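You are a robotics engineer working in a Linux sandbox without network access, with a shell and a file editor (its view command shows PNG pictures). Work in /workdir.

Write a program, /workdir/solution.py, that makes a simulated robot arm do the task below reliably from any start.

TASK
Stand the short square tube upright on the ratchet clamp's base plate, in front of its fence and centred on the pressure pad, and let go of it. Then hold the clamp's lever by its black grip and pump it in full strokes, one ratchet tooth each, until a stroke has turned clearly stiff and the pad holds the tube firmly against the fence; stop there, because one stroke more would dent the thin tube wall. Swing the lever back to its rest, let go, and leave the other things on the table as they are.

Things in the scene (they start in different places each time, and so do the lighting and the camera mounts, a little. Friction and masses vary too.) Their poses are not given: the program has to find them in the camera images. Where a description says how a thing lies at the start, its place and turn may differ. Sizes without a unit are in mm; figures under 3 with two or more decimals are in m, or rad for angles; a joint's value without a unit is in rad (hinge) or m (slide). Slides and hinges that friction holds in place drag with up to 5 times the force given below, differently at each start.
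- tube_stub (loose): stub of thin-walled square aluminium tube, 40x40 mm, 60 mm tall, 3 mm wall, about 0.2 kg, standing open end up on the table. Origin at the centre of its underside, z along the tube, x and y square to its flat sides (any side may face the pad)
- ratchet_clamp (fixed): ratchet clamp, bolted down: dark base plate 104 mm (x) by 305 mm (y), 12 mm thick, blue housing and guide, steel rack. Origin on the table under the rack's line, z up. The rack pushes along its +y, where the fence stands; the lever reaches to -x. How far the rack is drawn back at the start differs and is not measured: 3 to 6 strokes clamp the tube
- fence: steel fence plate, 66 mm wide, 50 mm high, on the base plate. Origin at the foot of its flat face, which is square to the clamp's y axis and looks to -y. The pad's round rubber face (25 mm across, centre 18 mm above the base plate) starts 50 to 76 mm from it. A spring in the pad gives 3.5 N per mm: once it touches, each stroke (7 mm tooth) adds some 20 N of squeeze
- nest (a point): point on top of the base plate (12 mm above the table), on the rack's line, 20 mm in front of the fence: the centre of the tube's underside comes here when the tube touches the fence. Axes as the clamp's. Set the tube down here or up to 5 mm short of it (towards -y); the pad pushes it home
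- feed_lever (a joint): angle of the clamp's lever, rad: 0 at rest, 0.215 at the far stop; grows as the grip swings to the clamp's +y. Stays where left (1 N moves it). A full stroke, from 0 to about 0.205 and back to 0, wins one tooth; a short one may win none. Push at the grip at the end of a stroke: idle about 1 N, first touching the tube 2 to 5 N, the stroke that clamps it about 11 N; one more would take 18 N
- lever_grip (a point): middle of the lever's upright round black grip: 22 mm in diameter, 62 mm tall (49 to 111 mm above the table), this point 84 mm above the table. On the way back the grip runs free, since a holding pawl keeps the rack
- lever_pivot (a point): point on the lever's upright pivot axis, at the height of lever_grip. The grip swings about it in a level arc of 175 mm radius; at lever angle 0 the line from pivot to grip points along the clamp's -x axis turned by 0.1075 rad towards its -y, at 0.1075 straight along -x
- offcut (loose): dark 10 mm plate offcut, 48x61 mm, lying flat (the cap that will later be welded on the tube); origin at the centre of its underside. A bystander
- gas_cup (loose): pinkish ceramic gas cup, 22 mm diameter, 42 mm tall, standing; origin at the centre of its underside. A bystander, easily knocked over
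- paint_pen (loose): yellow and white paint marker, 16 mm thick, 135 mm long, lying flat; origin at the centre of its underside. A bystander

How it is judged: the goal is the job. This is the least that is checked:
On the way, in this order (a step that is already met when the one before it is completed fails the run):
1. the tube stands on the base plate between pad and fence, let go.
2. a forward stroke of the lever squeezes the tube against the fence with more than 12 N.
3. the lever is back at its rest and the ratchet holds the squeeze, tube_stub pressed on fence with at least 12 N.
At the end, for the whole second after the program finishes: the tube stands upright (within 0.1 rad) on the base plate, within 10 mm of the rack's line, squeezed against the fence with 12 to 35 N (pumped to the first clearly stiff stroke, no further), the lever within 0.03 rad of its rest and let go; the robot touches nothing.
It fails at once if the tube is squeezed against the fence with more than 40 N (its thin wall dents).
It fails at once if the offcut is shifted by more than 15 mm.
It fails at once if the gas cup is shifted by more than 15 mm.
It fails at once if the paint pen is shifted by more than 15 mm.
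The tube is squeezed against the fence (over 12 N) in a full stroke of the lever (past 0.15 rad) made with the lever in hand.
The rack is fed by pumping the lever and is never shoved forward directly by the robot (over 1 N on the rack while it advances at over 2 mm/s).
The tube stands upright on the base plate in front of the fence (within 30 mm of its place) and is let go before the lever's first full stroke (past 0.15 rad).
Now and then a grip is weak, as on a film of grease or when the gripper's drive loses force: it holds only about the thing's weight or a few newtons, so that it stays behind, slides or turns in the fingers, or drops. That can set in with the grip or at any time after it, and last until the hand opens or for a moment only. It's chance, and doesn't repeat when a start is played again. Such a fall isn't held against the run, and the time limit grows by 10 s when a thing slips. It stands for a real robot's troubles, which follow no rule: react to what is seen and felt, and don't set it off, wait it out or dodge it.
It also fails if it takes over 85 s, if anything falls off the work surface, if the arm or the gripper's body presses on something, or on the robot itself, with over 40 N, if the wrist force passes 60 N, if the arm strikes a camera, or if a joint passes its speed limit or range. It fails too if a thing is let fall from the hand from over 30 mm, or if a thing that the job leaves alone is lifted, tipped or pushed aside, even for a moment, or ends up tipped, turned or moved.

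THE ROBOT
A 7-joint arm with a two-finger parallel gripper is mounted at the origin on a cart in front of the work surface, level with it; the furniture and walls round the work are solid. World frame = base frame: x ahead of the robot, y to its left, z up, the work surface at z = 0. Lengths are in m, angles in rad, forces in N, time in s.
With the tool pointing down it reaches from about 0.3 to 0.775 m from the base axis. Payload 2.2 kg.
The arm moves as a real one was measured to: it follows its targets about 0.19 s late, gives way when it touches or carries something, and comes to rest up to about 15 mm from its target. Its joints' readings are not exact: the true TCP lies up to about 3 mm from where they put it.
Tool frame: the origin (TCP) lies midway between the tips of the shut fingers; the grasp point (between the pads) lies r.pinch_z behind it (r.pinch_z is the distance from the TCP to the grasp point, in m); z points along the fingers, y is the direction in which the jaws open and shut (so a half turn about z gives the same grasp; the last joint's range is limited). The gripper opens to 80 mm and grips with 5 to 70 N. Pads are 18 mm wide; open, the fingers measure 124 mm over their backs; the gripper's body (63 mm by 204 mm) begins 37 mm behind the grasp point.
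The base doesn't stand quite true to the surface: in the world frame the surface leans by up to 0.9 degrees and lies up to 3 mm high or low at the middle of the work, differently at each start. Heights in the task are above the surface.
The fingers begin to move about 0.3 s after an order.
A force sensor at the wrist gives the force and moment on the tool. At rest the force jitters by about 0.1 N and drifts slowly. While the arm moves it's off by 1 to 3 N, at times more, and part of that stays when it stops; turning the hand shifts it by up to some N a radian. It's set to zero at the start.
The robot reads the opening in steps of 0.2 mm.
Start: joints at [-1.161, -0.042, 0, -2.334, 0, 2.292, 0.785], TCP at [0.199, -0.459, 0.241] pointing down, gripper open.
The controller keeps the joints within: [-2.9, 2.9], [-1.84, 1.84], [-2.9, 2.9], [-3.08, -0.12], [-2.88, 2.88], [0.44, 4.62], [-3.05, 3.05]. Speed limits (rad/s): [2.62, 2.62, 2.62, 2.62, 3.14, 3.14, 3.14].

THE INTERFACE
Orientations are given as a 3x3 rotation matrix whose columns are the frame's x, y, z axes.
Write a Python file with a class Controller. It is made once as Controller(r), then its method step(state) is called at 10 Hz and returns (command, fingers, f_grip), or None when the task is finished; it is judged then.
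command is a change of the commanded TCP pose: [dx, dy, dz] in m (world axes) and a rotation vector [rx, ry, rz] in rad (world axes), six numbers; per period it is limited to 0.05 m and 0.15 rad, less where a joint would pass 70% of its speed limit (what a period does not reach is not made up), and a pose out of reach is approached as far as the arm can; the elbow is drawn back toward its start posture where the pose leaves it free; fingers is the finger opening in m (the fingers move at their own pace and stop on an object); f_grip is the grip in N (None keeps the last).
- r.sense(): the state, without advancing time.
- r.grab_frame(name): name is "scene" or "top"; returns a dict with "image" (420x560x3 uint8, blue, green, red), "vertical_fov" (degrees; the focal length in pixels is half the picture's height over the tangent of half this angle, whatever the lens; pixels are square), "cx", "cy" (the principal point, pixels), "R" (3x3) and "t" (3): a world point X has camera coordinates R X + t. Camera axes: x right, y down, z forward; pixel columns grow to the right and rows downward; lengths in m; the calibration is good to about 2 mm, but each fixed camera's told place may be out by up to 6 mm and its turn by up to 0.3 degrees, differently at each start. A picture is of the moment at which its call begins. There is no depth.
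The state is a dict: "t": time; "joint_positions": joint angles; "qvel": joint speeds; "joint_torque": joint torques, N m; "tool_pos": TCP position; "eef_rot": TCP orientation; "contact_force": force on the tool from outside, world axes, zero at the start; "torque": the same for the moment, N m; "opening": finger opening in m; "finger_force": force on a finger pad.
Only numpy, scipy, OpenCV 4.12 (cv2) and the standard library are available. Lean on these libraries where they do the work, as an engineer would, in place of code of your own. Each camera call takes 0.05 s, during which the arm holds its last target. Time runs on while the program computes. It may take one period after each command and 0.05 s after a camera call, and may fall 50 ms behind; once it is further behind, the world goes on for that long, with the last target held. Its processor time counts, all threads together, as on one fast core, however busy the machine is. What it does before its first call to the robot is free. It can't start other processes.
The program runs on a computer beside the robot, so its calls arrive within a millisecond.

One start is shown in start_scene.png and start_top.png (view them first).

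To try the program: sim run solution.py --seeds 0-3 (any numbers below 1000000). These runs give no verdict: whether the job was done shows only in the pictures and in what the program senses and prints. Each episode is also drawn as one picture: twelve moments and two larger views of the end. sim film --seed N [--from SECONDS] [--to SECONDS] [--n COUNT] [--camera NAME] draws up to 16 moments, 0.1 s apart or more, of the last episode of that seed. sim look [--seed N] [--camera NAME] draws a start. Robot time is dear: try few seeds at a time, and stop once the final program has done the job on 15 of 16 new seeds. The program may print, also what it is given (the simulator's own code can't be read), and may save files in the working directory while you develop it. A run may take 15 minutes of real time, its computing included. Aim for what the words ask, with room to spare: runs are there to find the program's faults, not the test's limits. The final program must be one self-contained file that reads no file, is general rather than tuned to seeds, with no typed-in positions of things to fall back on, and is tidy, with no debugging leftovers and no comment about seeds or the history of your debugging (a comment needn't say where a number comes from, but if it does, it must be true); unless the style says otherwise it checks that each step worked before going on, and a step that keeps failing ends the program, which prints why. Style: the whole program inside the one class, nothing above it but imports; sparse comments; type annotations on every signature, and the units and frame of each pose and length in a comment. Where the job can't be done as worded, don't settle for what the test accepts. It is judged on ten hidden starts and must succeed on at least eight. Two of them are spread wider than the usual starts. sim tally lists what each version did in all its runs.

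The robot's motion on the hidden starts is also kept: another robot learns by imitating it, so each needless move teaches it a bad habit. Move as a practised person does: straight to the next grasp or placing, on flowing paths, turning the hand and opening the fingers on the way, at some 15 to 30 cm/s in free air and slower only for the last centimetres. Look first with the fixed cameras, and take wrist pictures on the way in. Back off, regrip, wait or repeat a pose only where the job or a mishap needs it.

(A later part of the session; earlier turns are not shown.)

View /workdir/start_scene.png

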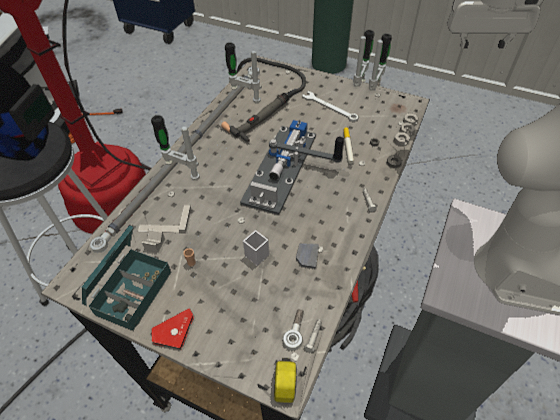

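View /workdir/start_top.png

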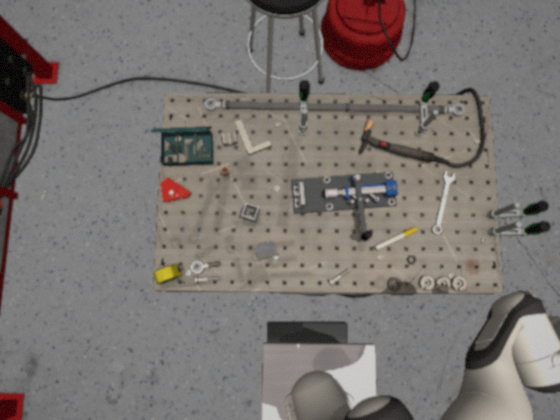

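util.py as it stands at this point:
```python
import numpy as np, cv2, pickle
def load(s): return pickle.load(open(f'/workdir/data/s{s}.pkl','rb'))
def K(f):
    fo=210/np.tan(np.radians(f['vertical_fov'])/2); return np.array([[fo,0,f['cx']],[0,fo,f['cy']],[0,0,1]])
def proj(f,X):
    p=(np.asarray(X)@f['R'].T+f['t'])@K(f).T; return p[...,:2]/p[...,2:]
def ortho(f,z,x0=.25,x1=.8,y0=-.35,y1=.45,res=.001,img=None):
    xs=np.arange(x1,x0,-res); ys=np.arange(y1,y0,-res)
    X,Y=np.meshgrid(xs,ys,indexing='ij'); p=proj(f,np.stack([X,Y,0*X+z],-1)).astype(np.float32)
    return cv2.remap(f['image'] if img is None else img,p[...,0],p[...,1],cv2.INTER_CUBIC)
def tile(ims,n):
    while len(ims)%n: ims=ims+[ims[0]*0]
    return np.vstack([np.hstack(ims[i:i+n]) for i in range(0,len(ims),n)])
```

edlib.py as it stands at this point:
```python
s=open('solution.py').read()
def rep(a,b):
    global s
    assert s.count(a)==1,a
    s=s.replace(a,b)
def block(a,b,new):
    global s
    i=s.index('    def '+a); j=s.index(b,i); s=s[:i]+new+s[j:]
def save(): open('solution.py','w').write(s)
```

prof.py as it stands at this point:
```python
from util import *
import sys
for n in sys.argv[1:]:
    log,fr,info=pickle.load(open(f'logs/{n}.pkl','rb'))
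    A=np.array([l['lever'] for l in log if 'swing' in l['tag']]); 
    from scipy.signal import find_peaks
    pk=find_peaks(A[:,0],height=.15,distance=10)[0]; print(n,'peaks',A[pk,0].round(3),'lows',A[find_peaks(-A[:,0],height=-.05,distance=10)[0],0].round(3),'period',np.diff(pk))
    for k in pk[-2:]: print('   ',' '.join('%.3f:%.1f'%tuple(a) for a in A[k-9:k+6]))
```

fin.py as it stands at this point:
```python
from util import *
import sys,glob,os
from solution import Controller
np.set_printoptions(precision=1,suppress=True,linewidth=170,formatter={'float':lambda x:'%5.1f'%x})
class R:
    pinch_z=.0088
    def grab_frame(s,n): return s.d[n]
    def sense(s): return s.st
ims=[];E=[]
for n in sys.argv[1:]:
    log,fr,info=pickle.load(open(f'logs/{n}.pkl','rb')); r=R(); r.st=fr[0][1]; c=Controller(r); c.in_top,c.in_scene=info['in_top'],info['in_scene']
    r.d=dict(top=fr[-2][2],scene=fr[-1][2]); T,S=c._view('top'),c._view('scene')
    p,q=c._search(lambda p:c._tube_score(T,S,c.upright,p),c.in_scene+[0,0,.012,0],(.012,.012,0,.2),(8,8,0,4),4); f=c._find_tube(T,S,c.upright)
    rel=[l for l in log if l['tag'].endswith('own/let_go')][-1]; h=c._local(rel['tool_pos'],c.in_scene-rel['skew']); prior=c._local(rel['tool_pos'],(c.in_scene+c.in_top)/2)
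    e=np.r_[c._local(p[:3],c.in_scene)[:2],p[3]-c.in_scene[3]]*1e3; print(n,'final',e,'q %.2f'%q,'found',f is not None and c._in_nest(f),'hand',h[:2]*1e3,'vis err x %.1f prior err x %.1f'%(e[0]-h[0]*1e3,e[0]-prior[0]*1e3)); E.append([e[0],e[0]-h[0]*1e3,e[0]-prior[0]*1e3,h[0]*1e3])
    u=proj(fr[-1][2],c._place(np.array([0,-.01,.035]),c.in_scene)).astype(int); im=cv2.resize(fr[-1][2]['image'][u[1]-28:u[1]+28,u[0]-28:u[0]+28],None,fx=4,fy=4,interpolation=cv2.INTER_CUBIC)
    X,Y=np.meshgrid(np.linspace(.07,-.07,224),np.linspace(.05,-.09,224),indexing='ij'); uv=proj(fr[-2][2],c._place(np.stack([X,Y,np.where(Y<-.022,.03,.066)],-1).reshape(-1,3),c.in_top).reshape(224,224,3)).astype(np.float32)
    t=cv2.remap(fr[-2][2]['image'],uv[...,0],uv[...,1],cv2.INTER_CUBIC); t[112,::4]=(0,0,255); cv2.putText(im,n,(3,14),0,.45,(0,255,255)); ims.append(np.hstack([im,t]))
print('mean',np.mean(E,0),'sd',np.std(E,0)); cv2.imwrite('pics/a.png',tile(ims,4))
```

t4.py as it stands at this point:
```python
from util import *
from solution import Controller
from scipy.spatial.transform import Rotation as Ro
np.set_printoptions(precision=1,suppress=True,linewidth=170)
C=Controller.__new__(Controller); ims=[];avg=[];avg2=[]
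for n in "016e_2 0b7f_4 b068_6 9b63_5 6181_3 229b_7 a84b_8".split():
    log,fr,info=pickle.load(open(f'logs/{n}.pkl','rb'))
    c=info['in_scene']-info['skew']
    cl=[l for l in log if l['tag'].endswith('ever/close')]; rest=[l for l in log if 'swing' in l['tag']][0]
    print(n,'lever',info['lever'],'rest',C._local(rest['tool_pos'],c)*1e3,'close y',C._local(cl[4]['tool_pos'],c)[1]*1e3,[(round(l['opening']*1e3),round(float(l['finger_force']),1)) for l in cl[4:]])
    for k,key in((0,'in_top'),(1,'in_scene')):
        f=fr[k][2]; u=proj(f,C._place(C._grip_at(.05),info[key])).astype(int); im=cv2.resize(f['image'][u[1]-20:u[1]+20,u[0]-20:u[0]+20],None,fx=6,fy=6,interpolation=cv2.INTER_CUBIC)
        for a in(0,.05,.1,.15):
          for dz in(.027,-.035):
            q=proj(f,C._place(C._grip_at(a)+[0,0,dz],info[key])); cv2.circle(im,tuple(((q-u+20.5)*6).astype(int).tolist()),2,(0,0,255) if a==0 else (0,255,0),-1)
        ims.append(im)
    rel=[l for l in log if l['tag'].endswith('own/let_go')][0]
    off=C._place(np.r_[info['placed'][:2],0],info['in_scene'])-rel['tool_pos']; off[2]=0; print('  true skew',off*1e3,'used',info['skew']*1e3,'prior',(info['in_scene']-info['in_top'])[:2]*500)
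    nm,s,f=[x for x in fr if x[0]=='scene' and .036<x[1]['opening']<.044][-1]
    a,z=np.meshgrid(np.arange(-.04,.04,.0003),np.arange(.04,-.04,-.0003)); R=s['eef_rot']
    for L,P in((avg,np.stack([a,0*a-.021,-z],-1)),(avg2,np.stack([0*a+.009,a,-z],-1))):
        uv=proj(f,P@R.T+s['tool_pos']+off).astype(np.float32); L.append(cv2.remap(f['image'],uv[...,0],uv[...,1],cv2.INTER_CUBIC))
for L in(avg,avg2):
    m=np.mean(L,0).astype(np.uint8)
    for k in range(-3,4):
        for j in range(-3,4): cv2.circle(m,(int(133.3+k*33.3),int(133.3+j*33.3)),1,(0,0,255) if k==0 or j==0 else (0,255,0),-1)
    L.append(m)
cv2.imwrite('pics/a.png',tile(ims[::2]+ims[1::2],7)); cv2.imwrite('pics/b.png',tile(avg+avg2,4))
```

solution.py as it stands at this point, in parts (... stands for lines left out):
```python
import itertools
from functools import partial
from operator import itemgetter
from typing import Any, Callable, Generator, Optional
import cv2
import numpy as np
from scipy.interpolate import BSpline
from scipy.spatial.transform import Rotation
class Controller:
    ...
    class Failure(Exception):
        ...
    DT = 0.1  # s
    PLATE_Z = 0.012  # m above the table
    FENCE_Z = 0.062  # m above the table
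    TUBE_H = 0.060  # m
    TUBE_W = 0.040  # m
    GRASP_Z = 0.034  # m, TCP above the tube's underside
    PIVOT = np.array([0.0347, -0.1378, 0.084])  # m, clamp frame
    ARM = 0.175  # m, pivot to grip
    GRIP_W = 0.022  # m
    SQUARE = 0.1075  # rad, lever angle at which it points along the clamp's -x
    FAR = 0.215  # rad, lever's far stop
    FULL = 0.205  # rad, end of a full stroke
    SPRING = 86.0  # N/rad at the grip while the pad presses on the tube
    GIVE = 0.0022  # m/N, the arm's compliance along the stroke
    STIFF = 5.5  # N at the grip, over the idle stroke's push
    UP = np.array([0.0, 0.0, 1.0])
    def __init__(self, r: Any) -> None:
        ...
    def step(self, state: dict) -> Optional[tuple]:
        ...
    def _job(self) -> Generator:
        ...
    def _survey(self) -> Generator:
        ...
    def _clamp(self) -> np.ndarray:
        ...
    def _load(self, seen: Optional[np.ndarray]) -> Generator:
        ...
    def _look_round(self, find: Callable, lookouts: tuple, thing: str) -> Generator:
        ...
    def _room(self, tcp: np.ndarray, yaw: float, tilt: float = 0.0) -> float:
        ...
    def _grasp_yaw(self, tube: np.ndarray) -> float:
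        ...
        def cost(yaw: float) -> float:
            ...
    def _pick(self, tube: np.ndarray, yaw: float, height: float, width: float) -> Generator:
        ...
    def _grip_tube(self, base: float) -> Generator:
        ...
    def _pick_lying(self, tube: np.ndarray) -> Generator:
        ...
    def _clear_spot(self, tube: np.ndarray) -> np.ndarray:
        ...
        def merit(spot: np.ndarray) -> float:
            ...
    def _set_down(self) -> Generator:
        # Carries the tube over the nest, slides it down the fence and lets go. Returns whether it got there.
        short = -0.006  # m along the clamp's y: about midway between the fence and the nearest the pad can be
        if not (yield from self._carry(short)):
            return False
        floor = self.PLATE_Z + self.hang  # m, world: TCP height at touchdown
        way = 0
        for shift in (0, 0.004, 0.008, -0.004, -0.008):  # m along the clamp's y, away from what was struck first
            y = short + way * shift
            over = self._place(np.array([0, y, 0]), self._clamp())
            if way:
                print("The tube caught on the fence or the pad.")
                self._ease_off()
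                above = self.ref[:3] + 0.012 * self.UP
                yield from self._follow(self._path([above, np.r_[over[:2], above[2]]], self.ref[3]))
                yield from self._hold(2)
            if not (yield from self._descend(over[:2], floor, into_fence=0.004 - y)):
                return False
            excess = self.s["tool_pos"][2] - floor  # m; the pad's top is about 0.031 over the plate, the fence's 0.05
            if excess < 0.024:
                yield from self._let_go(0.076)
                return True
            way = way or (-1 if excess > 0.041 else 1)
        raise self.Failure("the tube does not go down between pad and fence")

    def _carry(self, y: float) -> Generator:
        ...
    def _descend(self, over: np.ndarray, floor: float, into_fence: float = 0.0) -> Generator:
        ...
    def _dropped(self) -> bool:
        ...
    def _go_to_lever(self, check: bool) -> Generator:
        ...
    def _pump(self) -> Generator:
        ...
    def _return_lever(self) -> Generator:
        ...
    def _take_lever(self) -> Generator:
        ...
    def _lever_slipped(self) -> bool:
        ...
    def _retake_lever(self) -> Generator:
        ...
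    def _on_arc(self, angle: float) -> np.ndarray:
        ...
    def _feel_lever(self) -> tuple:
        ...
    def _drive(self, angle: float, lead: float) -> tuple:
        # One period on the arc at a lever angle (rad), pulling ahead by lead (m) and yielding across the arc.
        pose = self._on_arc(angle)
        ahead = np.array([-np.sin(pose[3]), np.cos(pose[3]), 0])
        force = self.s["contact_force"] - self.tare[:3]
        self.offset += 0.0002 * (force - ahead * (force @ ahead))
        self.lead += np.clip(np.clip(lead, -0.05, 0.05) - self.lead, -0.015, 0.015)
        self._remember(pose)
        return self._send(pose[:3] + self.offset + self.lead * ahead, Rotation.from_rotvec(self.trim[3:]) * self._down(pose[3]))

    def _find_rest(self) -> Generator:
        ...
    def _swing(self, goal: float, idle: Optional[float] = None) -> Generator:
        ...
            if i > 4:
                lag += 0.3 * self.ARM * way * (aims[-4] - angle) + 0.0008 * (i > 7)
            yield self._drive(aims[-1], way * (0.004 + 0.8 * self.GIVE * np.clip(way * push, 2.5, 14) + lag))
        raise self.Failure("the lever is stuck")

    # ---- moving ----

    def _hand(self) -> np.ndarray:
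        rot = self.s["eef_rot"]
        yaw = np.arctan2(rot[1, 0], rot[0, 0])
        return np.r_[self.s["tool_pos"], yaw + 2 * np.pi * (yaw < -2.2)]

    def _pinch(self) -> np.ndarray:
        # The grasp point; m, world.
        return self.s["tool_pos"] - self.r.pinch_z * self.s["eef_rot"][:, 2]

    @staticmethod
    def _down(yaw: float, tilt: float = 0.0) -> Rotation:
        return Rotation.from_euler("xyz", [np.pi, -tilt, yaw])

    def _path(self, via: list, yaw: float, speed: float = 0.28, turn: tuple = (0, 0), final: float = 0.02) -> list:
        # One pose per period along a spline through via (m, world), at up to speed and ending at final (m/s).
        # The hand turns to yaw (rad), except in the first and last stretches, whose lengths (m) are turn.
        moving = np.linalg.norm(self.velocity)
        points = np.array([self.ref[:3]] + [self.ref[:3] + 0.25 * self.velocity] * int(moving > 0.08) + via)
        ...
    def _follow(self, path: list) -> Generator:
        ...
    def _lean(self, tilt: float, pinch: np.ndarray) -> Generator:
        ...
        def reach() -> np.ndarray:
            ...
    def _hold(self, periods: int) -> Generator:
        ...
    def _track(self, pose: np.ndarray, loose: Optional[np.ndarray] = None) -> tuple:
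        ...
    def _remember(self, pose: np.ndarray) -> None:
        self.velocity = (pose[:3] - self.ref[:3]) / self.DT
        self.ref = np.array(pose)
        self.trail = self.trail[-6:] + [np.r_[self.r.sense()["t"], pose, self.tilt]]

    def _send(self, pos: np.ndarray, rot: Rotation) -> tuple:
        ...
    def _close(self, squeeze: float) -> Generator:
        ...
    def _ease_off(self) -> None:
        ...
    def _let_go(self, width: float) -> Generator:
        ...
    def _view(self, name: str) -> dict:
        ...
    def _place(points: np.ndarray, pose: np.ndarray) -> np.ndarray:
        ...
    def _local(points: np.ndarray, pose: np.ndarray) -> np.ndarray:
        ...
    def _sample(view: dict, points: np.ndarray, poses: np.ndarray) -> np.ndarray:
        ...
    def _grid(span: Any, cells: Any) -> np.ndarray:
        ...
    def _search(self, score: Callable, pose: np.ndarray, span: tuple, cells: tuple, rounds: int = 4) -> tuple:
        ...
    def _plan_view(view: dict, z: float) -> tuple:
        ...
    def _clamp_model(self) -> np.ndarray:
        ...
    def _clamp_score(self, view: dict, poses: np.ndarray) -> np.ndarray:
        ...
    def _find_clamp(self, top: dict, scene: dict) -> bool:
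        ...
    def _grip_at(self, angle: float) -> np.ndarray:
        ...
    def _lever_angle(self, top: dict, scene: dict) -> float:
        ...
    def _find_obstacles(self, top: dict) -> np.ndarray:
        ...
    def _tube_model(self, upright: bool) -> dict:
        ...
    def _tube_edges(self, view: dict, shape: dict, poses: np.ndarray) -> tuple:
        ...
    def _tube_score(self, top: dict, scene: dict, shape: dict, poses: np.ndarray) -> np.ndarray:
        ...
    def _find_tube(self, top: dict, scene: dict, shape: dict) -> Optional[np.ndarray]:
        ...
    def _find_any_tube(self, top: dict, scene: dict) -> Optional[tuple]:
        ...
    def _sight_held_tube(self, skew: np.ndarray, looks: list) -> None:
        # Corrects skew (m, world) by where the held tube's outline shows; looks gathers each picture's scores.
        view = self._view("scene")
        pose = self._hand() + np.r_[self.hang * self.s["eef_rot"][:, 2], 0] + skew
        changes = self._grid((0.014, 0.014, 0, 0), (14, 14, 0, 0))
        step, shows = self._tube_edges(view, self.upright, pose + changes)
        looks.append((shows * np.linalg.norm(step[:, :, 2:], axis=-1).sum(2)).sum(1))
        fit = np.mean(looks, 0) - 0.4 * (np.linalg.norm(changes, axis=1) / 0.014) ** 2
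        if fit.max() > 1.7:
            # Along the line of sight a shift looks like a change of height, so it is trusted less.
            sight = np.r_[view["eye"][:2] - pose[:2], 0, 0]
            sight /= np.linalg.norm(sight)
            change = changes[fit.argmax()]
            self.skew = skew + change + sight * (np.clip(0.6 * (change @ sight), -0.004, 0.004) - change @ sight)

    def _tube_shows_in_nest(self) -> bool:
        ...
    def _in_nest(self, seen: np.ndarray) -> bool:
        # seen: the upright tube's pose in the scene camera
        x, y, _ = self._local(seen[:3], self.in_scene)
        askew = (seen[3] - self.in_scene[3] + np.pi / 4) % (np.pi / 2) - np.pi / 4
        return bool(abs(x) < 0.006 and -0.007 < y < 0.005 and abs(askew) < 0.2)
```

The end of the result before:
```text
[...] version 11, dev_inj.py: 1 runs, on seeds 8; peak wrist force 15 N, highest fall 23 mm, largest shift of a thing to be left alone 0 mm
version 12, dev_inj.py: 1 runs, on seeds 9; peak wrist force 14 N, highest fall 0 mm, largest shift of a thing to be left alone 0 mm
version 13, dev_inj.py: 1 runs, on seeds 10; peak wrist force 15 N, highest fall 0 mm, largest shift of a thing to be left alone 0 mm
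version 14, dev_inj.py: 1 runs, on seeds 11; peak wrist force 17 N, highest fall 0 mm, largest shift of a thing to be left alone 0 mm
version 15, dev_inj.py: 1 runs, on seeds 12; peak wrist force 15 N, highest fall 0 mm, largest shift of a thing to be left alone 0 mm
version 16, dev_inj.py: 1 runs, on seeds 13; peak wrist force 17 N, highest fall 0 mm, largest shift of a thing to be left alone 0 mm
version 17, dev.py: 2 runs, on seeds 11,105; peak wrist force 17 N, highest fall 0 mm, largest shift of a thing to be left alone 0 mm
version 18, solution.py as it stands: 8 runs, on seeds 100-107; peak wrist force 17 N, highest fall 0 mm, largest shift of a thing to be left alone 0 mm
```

```bash
cd /workdir; cat > chk.py <<'E'
from util import *
import sys,glob,os
from solution import Controller
class R:
    pinch_z=.0088
    def sense(s): return s.st
    def grab_frame(s,n): return s.d[n]
ims=[]
for n in sorted(glob.glob('logs/????_*.pkl'),key=os.path.getmtime):
    log,fr,info=pickle.load(open(n,'rb')); r=R(); r.st=fr[0][1]; c=Controller(r); c.in_top,c.in_scene=info['in_top'],info['in_scene']
    if not any('pump' in l['tag'] for l in log): continue
    k=[i for i in range(len(fr)-2) if fr[i][0]=='top'][-1]; r.d=dict(top=fr[k][2],scene=fr[k+1][2]); T,S=c._view('top'),c._view('scene')
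    p,q=c._search(lambda p:c._tube_score(T,S,c.upright,p),c.in_scene+[0,0,.012,0],(.016,.016,0,.3),(8,8,0,2),3)
    print(n,(c._local(p[:3],c.in_scene)[:2]*1e3).round(1),round(p[3]-c.in_scene[3],2),round(q,2))
    if '3f07' in n or 'a84b' in n:
        for f in(fr[k][2],fr[k+1][2],fr[-2][2],fr[-1][2]):
            u=proj(f,c.in_scene[:3]).astype(int); ims.append(cv2.resize(f['image'][u[1]-50:u[1]+50,u[0]-50:u[0]+50],None,fx=4,fy=4,interpolation=cv2.INTER_CUBIC))
cv2.imwrite('pics/a.png',tile(ims,4))
E
python3 chk.py
```

View /workdir/pics/a.png

```text
logs/016e_2.pkl [-0.5 -0.1] 0.02 1.78
logs/6181_3.pkl [ 1.8 -0.4] 0.04 1.8
logs/0b7f_4.pkl [-1.6 -0.7] 0.0 1.77
logs/9b63_5.pkl [ 1.1 -0.4] 0.02 1.66
logs/b068_6.pkl [ 2.2 -0.7] 0.04 1.87
logs/229b_7.pkl [ 1.4 -1.5] 0.02 1.75
logs/a84b_8.pkl [4.4 0.6] -0.02 1.2
logs/b94e_9.pkl [0.3 0. ] 0.04 1.73
logs/d9fa_12.pkl [ 2.6 -1.6] 0.02 1.76
logs/ca72_13.pkl [3.5 0.4] 0.04 1.64
logs/d9fa_14.pkl [-0.5 -1.6] 0.0 1.7
logs/ca72_15.pkl [4.  0.7] 0.0 1.64
logs/aa0f_16.pkl [2.3 0.3] 0.0 1.7
logs/d9f6_17.pkl [ 0.2 -1.2] 0.0 1.63
logs/2f94_18.pkl [2.4 0.6] 0.04 1.82
logs/44f9_19.pkl [1.2 0.2] -0.02 1.69
logs/c62b_20.pkl [ 2.6 -0.4] 0.0 1.75
logs/2f94_21.pkl [-1.8  0.8] 0.0 1.84
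logs/3f07_22.pkl [5.7 0.4] 0.0 1.77
```

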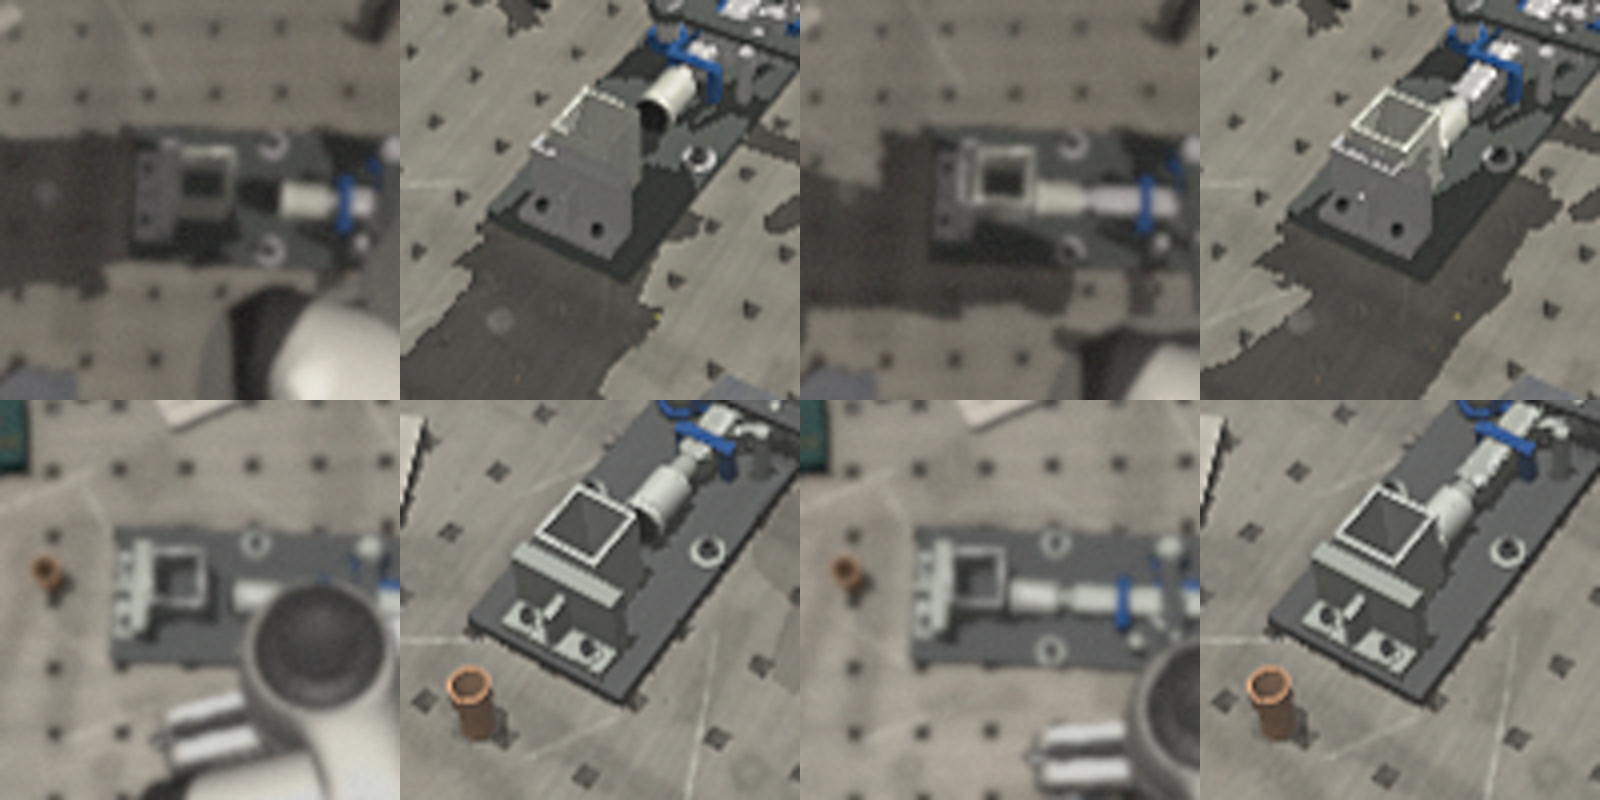

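```bash
cd /workdir; cat > t6.py <<'E'
from util import *
import sys,glob,os
from solution import Controller
np.set_printoptions(precision=1,suppress=True,linewidth=170,formatter={'float':lambda x:'%5.1f'%x})
class R:
    pinch_z=.0088
    def sense(s): return s.st
    def grab_frame(s,n): return s.d[n]
ims=[];E=[]
for n in "016e_2 6181_3 0b7f_4 9b63_5 b068_6 229b_7 a84b_8 b94e_9 d9fa_12 ca72_13 d9fa_14 ca72_15 aa0f_16 d9f6_17 2f94_21 3f07_22".split():
    log,fr,info=pickle.load(open(f'logs/{n}.pkl','rb')); r=R(); r.st=fr[0][1]; c=Controller(r); c.in_top,c.in_scene=info['in_top'],info['in_scene']; c.hang=info['hang']
    r.d=dict(top=fr[-2][2],scene=fr[-1][2]); T,S=c._view('top'),c._view('scene')
    p,q=c._search(lambda p:c._tube_score(T,S,c.upright,p),c.in_scene+[0,0,.012,0],(.012,.012,0,.2),(8,8,0,4),4)
    rl=[l for l in log if l['tag'].endswith('own/let_go')]; rel=rl[-2]; true=p[:3]-rel['tool_pos']; true[2]=0; prior=np.r_[(c.in_scene-c.in_top)[:3]/2,0]
    G=c._grid((0.014, 0.014, 0, 0), (14, 14, 0, 0)); looks=[]; rot=c.in_scene*[0,0,0,1]; c.skew=prior
    for nm,s,f in fr:
        if nm=='scene' and .036<s['opening']<.044 and s['t']>rel['t']-4 and s['finger_force']>10: r.d=dict(scene=f); c.s=s; c._sight_held_tube(prior,looks); last=(s,f)
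    fit=np.mean(looks,0)-.4*(np.linalg.norm(G,axis=1)/.014)**2; raw=prior+G[fit.argmax()]
    dz=rl[0]['tool_pos'][2]-.012-c.hang; ray=S['eye']-p[:3]; sl=c._local(ray/ray[2],rot)
    e=[c._local(true-x[:3],rot)[:2]*1e3 for x in(prior,raw,c.skew)]; hx=[c._local(l['tool_pos'],c.in_scene-info['skew'])[0]*1e3 for l in (rl[0],rel)]
    print(n,len(looks),'prior',e[0],'raw',e[1],'used',e[2],'fit %.1f dz %.1f'%(fit.max(),dz*1e3),'slope',sl[:2].round(2),'hand x',np.array(hx),'per look',[(c._local(true-(prior+G[l.argmax()])[:3],rot)[:2]*1e3).round().tolist() for l in looks])
    E.append([e[0][0],e[1][0],e[2][0],e[1][0]-e[1][1]*sl[0]/sl[1],e[2][0]-e[2][1]*sl[0]/sl[1],e[0][1],e[1][1],e[2][1]])
    s,f=last; u=proj(f,s['tool_pos']+[0,0,-.015]).astype(int); im=cv2.resize(f['image'][u[1]-25:u[1]+25,u[0]-25:u[0]+25],None,fx=6,fy=6,interpolation=cv2.INTER_CUBIC); c.s=s
    for sk,col in((np.r_[true,0],(0,255,0)),(raw,(0,0,255))):
        for q in proj(f,c._place(np.array([(x,y,z) for x in(-.02,.02) for y in(-.02,.02) for z in(0,.06)]),c._hand()+np.r_[c.hang*s['eef_rot'][:,2],0]+sk)): cv2.circle(im,tuple(((q-u+25.5)*6).astype(int).tolist()),2,col,-1)
    cv2.putText(im,n,(3,14),0,.45,(0,255,255)); ims.append(im)
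print('mean',np.mean(E,0),'sd',np.std(E,0),'max',np.abs(E).max(0)); cv2.imwrite('pics/a.png',tile(ims,6))
E
python3 t6.py
```

View /workdir/pics/a.png

```text
016e_2 3 prior [ -0.9   0.8] raw [ -1.4   2.7] used [ -0.9   2.3] fit 3.4 dz -1.5 slope [ -0.7   0.6] hand x [  0.3   0.8] per look [[-0.0, 2.0], [-3.0, 3.0], [-1.0, 3.0]]
6181_3 2 prior [ -2.7   2.2] raw [ -0.0   3.8] used [ -0.3   4.0] fit 2.6 dz -1.4 slope [ -0.5   0.5] hand x [  0.7   1.6] per look [[-0.0, 4.0], [1.0, 3.0]]
0b7f_4 3 prior [ -1.4   2.7] raw [ -0.4   2.6] used [ -0.5   2.8] fit 2.5 dz -1.2 slope [ -0.4   0.7] hand x [ -0.8  -0.1] per look [[1.0, 3.0], [-0.0, 3.0], [1.0, 3.0]]
9b63_5 3 prior [  1.0  -0.6] raw [  1.0  -0.6] used [  1.0  -0.6] fit 2.2 dz 1.2 slope [ -0.5   0.8] hand x [ -0.4   0.1] per look [[-1.0, -15.0], [5.0, -0.0], [2.0, -2.0]]
b068_6 3 prior [ -2.2   1.5] raw [  0.5   3.1] used [  0.2   3.4] fit 4.5 dz -0.6 slope [ -0.7   0.6] hand x [  0.6   1.3] per look [[0.0, 3.0], [-0.0, 3.0], [0.0, 3.0]]
229b_7 3 prior [  1.7  -3.4] raw [ -0.9   0.2] used [  0.3  -1.1] fit 2.5 dz -2.8 slope [ -0.6   0.7] hand x [ -0.5  -0.2] per look [[-2.0, 0.0], [-1.0, 2.0], [-1.0, 0.0]]
a84b_8 3 prior [ -0.6  -3.6] raw [  1.3  -3.5] used [  1.1  -3.2] fit 2.3 dz 4.0 slope [ -0.6   0.8] hand x [  0.7   1.1] per look [[0.0, -5.0], [1.0, -10.0], [2.0, -3.0]]
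b94e_9 3 prior [  3.7  -0.3] raw [ -0.5   1.2] used [  0.5   0.0] fit 2.9 dz -1.1 slope [ -0.5   0.5] hand x [  0.3   0.9] per look [[0.0, 1.0], [-1.0, 1.0], [-1.0, 1.0]]
d9fa_12 3 prior [ -1.9  -0.8] raw [  1.5   2.8] used [  1.5   2.8] fit 2.2 dz -1.5 slope [ -0.6   0.6] hand x [  0.2   1.1] per look [[1.0, 4.0], [1.0, 1.0], [2.0, 1.0]]
ca72_13 3 prior [  2.7  -2.3] raw [  1.8   0.7] used [  2.4  -0.3] fit 3.3 dz -0.5 slope [ -0.5   0.7] hand x [  0.6   1.1] per look [[3.0, 1.0], [2.0, 2.0], [2.0, 1.0]]
d9fa_14 3 prior [ -1.6   1.0] raw [  0.2   2.3] used [  0.1   2.4] fit 2.0 dz -1.2 slope [ -0.6   0.6] hand x [  0.1   1.0] per look [[8.0, 3.0], [0.0, 2.0], [1.0, 2.0]]
ca72_15 2 prior [  3.0  -3.3] raw [  3.1  -0.3] used [  3.6  -1.1] fit 3.2 dz -0.5 slope [ -0.5   0.7] hand x [  0.5   0.8] per look [[2.0, 1.0], [3.0, -0.0]]
aa0f_16 3 prior [  1.2   0.8] raw [  2.2   0.8] used [  2.1   1.0] fit 2.3 dz 0.9 slope [ -0.4   0.7] hand x [ -0.3   0.2] per look [[3.0, -10.0], [2.0, 2.0], [8.0, 13.0]]
d9f6_17 3 prior [ -1.2   2.4] raw [ -0.2   2.6] used [ -0.4   2.8] fit 1.9 dz -2.7 slope [ -0.7   0.7] hand x [  0.0   0.9] per look [[-1.0, -2.0], [-0.0, 2.0], [10.0, 4.0]]
2f94_21 3 prior [ -7.1   5.5] raw [  1.3   0.3] used [ -2.6   4.3] fit 3.7 dz 2.4 slope [ -0.6   0.6] hand x [ -0.2   0.7] per look [[3.0, -1.0], [3.0, -0.0], [1.0, 1.0]]
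3f07_22 3 prior [  4.8  -3.1] raw [  3.5   0.8] used [  4.4  -0.4] fit 2.1 dz -0.7 slope [ -0.5   0.5] hand x [  0.5   1.2] per look [[12.0, 8.0], [1.0, -17.0], [-0.0, -15.0]]
mean [ -0.1   0.8   0.8   2.1   2.1  -0.0   1.2   1.2] sd [  2.9   1.4   1.7   1.6   1.6   2.5   1.8   2.1] max [  7.1   3.5   4.4   4.3   4.3   5.5   3.8   4.3]
```

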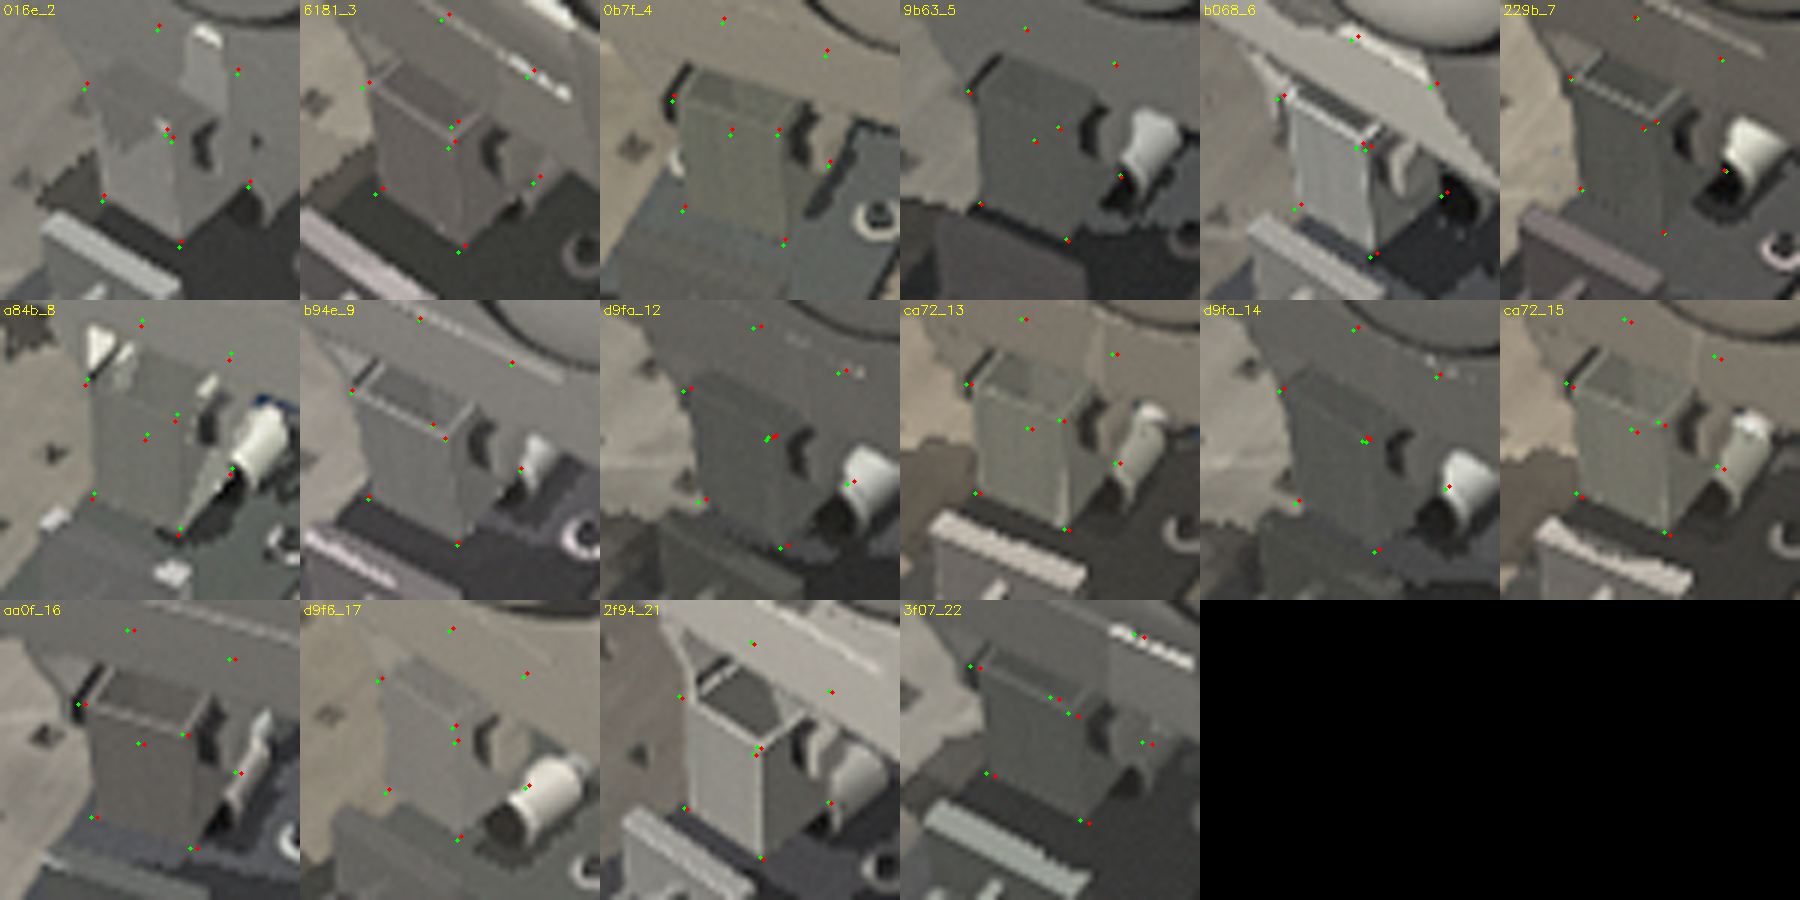

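```bash
cd /workdir; cat > ed8.py <<'E'
from edlib import *
rep("# Along the line of sight a shift looks like a change of height, so it is trusted less.","# A tube that has slid down in the fingers seems shifted along the line of sight, so that part is capped.")
rep("np.clip(0.6 * (change @ sight), -0.004, 0.004)","np.clip(change @ sight, -0.007, 0.007)")
rep("over = self._place(np.array([0, y, 0]), self._clamp())","over = self._place(np.array([-self.CREEP, y, 0]), self._clamp())")
rep("    PIVOT =","    CREEP = 0.001  # m along the clamp's x, that the hand yields as the tube lands\n    PIVOT =")
rep("abs(x) < 0.006 and","abs(x) < 0.007 and")
rep("""        return self._send(pose[:3] + self.offset + self.lead * ahead, Rotation.from_rotvec(self.trim[3:]) * self._down(pose[3]))""",
"""        rot = Rotation.from_rotvec(self.trim[3:]) * self._down(pose[3])
        return self._send(pose[:3] + self.offset + self.lead * ahead, rot)""")
rep("""    def _hand(self) -> np.ndarray:
""","""    def _hand(self) -> np.ndarray:
        # The TCP's measured pose.
""")
rep("""-> Rotation:
""","""-> Rotation:
        # The tool's orientation in the world; yaw and tilt in rad.
""")
rep("""        self.velocity = (pose[:3]""","""        # Makes pose the reference.
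        self.velocity = (pose[:3]""")
save()
E
python3 ed8.py; sim run solution.py --seeds 200-207 | grep -v drawn
```

```text
seed 200: ran (24.89 s, 0.14 s of it while the program computed)
  peaks (forces smoothed over 0.04 s; joint_speed as a share of its limit): {'wrist_N': 17.59, 'joint_speed': 0.34}
  printed:
    Stroke 1: 5.1 N
    Stroke 2: 4.9 N
    Stroke 3: 7.6 N
    Stroke 4: 16.1 N
seed 201: ran (26.76 s, 0.11 s of it while the program computed)
  peaks (forces smoothed over 0.04 s; joint_speed as a share of its limit): {'wrist_N': 15.43, 'joint_speed': 0.34}
  printed:
    Stroke 1: 3.9 N
    Stroke 2: 3.8 N
    Stroke 3: 4.2 N
    Stroke 4: 6.0 N
    Stroke 5: 14.4 N
seed 202: ran (25.45 s, 0.15 s of it while the program computed)
  peaks (forces smoothed over 0.04 s; joint_speed as a share of its limit): {'wrist_N': 15.83, 'joint_speed': 0.33}
  printed:
    Stroke 1: 3.9 N
    Stroke 2: 3.9 N
    Stroke 3: 5.6 N
    Stroke 4: 14.5 N
seed 203: ran (26.0 s, 0.15 s of it while the program computed)
  peaks (forces smoothed over 0.04 s; joint_speed as a share of its limit): {'wrist_N': 17.39, 'joint_speed': 0.34}
  printed:
    Stroke 1: 4.4 N
    Stroke 2: 4.7 N
    Stroke 3: 7.6 N
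    Stroke 4: 15.9 N
seed 204: ran (29.23 s, 0.08 s of it while the program computed)
  peaks (forces smoothed over 0.04 s; joint_speed as a share of its limit): {'wrist_N': 15.93, 'joint_speed': 0.42}
  printed:
    Stroke 1: 5.0 N
    Stroke 2: 5.0 N
    Stroke 3: 5.2 N
    Stroke 4: 5.7 N
    Stroke 5: 7.2 N
    Stroke 6: 15.6 N
seed 205: ran (22.89 s, 0.14 s of it while the program computed)
  peaks (forces smoothed over 0.04 s; joint_speed as a share of its limit): {'wrist_N': 15.16, 'joint_speed': 0.33}
  printed:
    Stroke 1: 3.7 N
    Stroke 2: 5.1 N
    Stroke 3: 13.0 N
seed 206: ran (28.75 s, 0.1 s of it while the program computed)
  peaks (forces smoothed over 0.04 s; joint_speed as a share of its limit): {'wrist_N': 16.34, 'joint_speed': 0.52}
  printed:
    Stroke 1: 3.4 N
    Stroke 2: 2.9 N
    Stroke 3: 3.4 N
    Stroke 4: 3.3 N
    Stroke 5: 6.4 N
    Stroke 6: 13.6 N
seed 207: ran (27.4 s, 0.15 s of it while the program computed)
  peaks (forces smoothed over 0.04 s; joint_speed as a share of its limit): {'wrist_N': 15.92, 'joint_speed': 0.33}
  printed:
    Stroke 1: 3.8 N
    Stroke 2: 3.8 N
    Stroke 3: 4.6 N
    Stroke 4: 6.8 N
    Stroke 5: 13.8 N
8 run
```

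```bash
cd /workdir; sim run solution.py --seeds 208-215 | grep -v drawn; sim tally | tail -2; python3 - <<'E'
from util import *
import glob
ims=[]
for s in range(200,216):
    im=cv2.imread(sorted(glob.glob(f'pics/film_*_{s}.png'))[-1]); a=np.hstack([im[820:1000,170:460],im[830:1010,790:1010]]); a=cv2.resize(a,None,fx=1.3,fy=1.3,interpolation=cv2.INTER_CUBIC); cv2.putText(a,str(s),(3,16),0,.6,(0,255,255),2); ims.append(a)
cv2.imwrite('pics/a.png',tile(ims[:8],2)); cv2.imwrite('pics/b.png',tile(ims[8:],2))
E
```

View /workdir/pics/a.png

View /workdir/pics/b.png

```text
seed 208: ran (25.16 s, 0.11 s of it while the program computed)
  peaks (forces smoothed over 0.04 s; joint_speed as a share of its limit): {'wrist_N': 14.6, 'joint_speed': 0.33}
  printed:
    Stroke 1: 3.4 N
    Stroke 2: 3.0 N
    Stroke 3: 5.6 N
    Stroke 4: 14.1 N
seed 209: ran (28.31 s, 0.16 s of it while the program computed)
  peaks (forces smoothed over 0.04 s; joint_speed as a share of its limit): {'wrist_N': 16.47, 'joint_speed': 0.42}
  printed:
    Stroke 1: 4.5 N
    Stroke 2: 5.6 N
    Stroke 3: 5.1 N
    Stroke 4: 7.7 N
    Stroke 5: 16.0 N
seed 210: ran (29.11 s, 0.16 s of it while the program computed)
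  peaks (forces smoothed over 0.04 s; joint_speed as a share of its limit): {'wrist_N': 16.52, 'joint_speed': 0.36}
  printed:
    Stroke 1: 3.5 N
    Stroke 2: 3.4 N
    Stroke 3: 3.4 N
    Stroke 4: 4.1 N
    Stroke 5: 6.1 N
    Stroke 6: 15.6 N
seed 211: ran (24.52 s, 0.17 s of it while the program computed)
  peaks (forces smoothed over 0.04 s; joint_speed as a share of its limit): {'wrist_N': 15.53, 'joint_speed': 0.52}
  printed:
    Stroke 1: 3.6 N
    Stroke 2: 6.8 N
    Stroke 3: 14.8 N
seed 212: ran (22.62 s, 0.17 s of it while the program computed)
  peaks (forces smoothed over 0.04 s; joint_speed as a share of its limit): {'wrist_N': 14.97, 'joint_speed': 0.52}
  printed:
    Stroke 1: 3.6 N
    Stroke 2: 5.9 N
    Stroke 3: 13.8 N
seed 213: ran (22.51 s, 0.16 s of it while the program computed)
  peaks (forces smoothed over 0.04 s; joint_speed as a share of its limit): {'wrist_N': 16.42, 'joint_speed': 0.47}
  printed:
    Stroke 1: 4.5 N
    Stroke 2: 7.5 N
    Stroke 3: 16.4 N
seed 214: ran (25.06 s, 0.11 s of it while the program computed)
  peaks (forces smoothed over 0.04 s; joint_speed as a share of its limit): {'wrist_N': 16.86, 'joint_speed': 0.34}
  printed:
    Stroke 1: 5.0 N
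    Stroke 2: 4.2 N
    Stroke 3: 6.6 N
    Stroke 4: 15.6 N
seed 215: ran (25.59 s, 0.14 s of it while the program computed)
  peaks (forces smoothed over 0.04 s; joint_speed as a share of its limit): {'wrist_N': 14.95, 'joint_speed': 0.32}
  printed:
    Stroke 1: 2.2 N
    Stroke 2: 2.5 N
    Stroke 3: 4.2 N
    Stroke 4: 13.2 N
8 run
version 18, solution.py: 8 runs, on seeds 100-107; peak wrist force 17 N, highest fall 0 mm, largest shift of a thing to be left alone 0 mm
version 19, solution.py as it stands: 16 runs, on seeds 200-215; peak wrist force 18 N, highest fall 0 mm, largest shift of a thing to be left alone 0 mm
```

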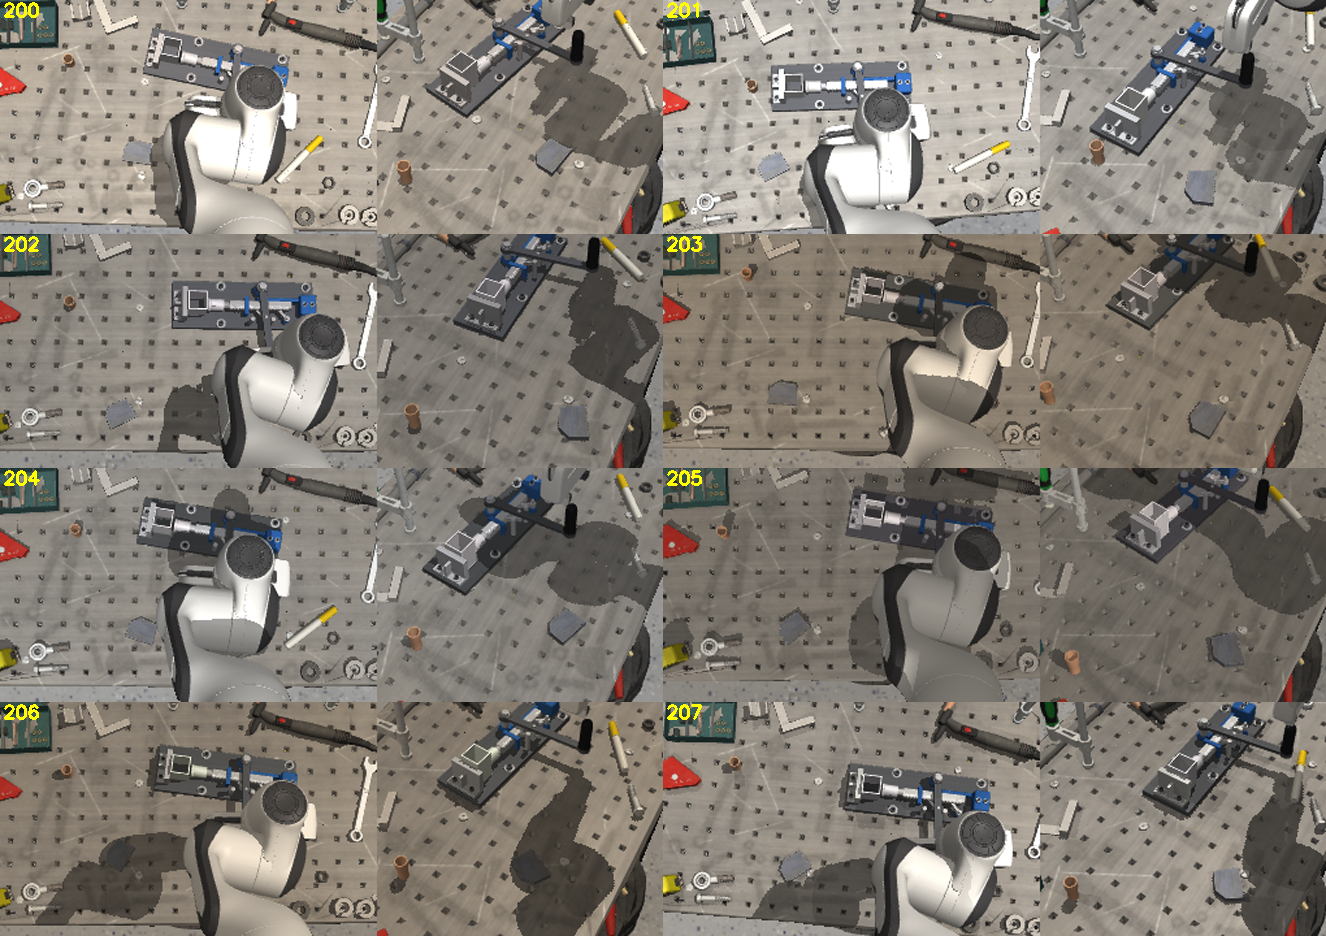

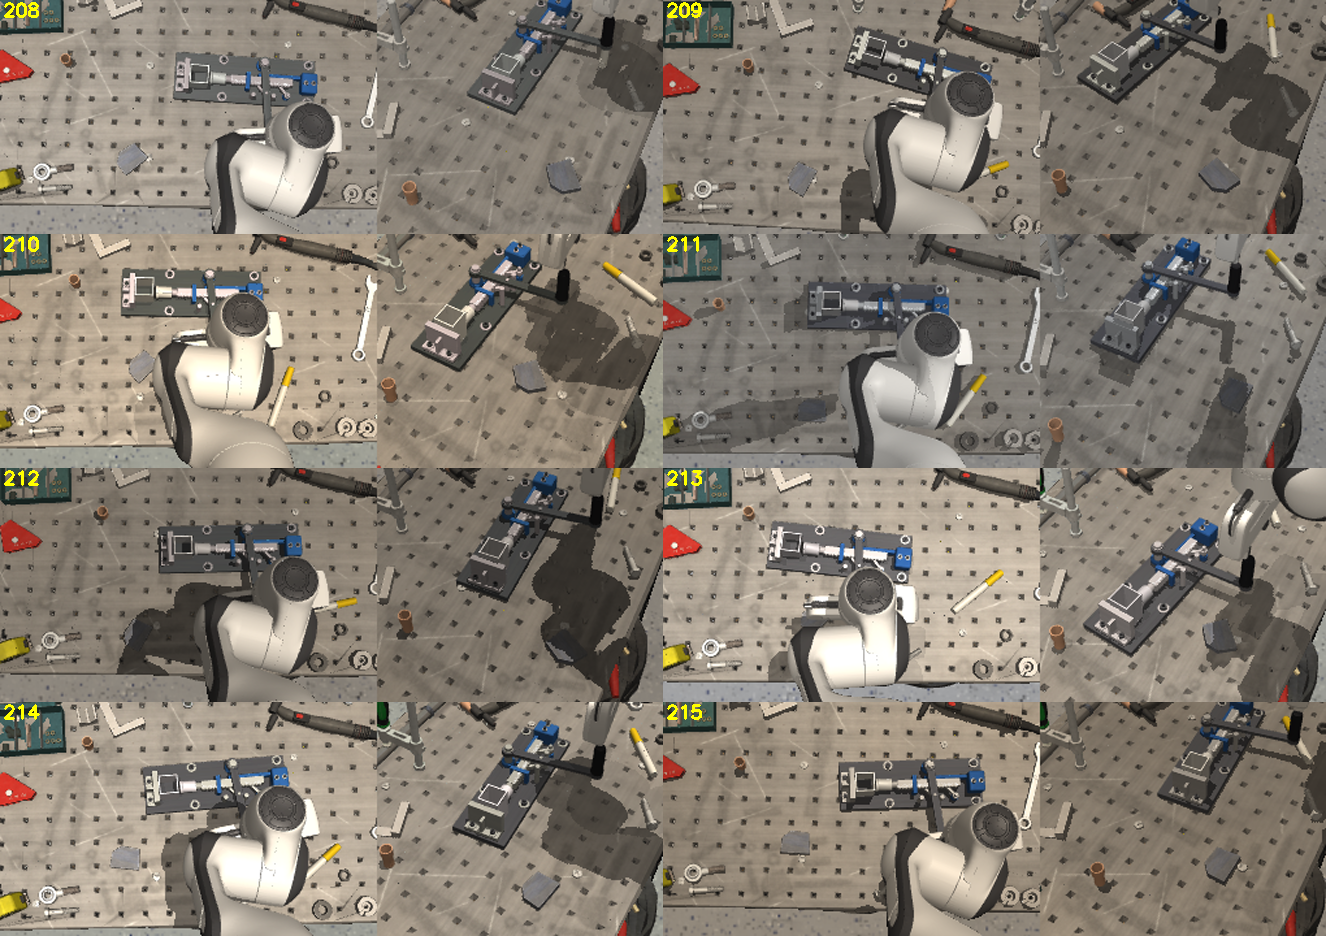

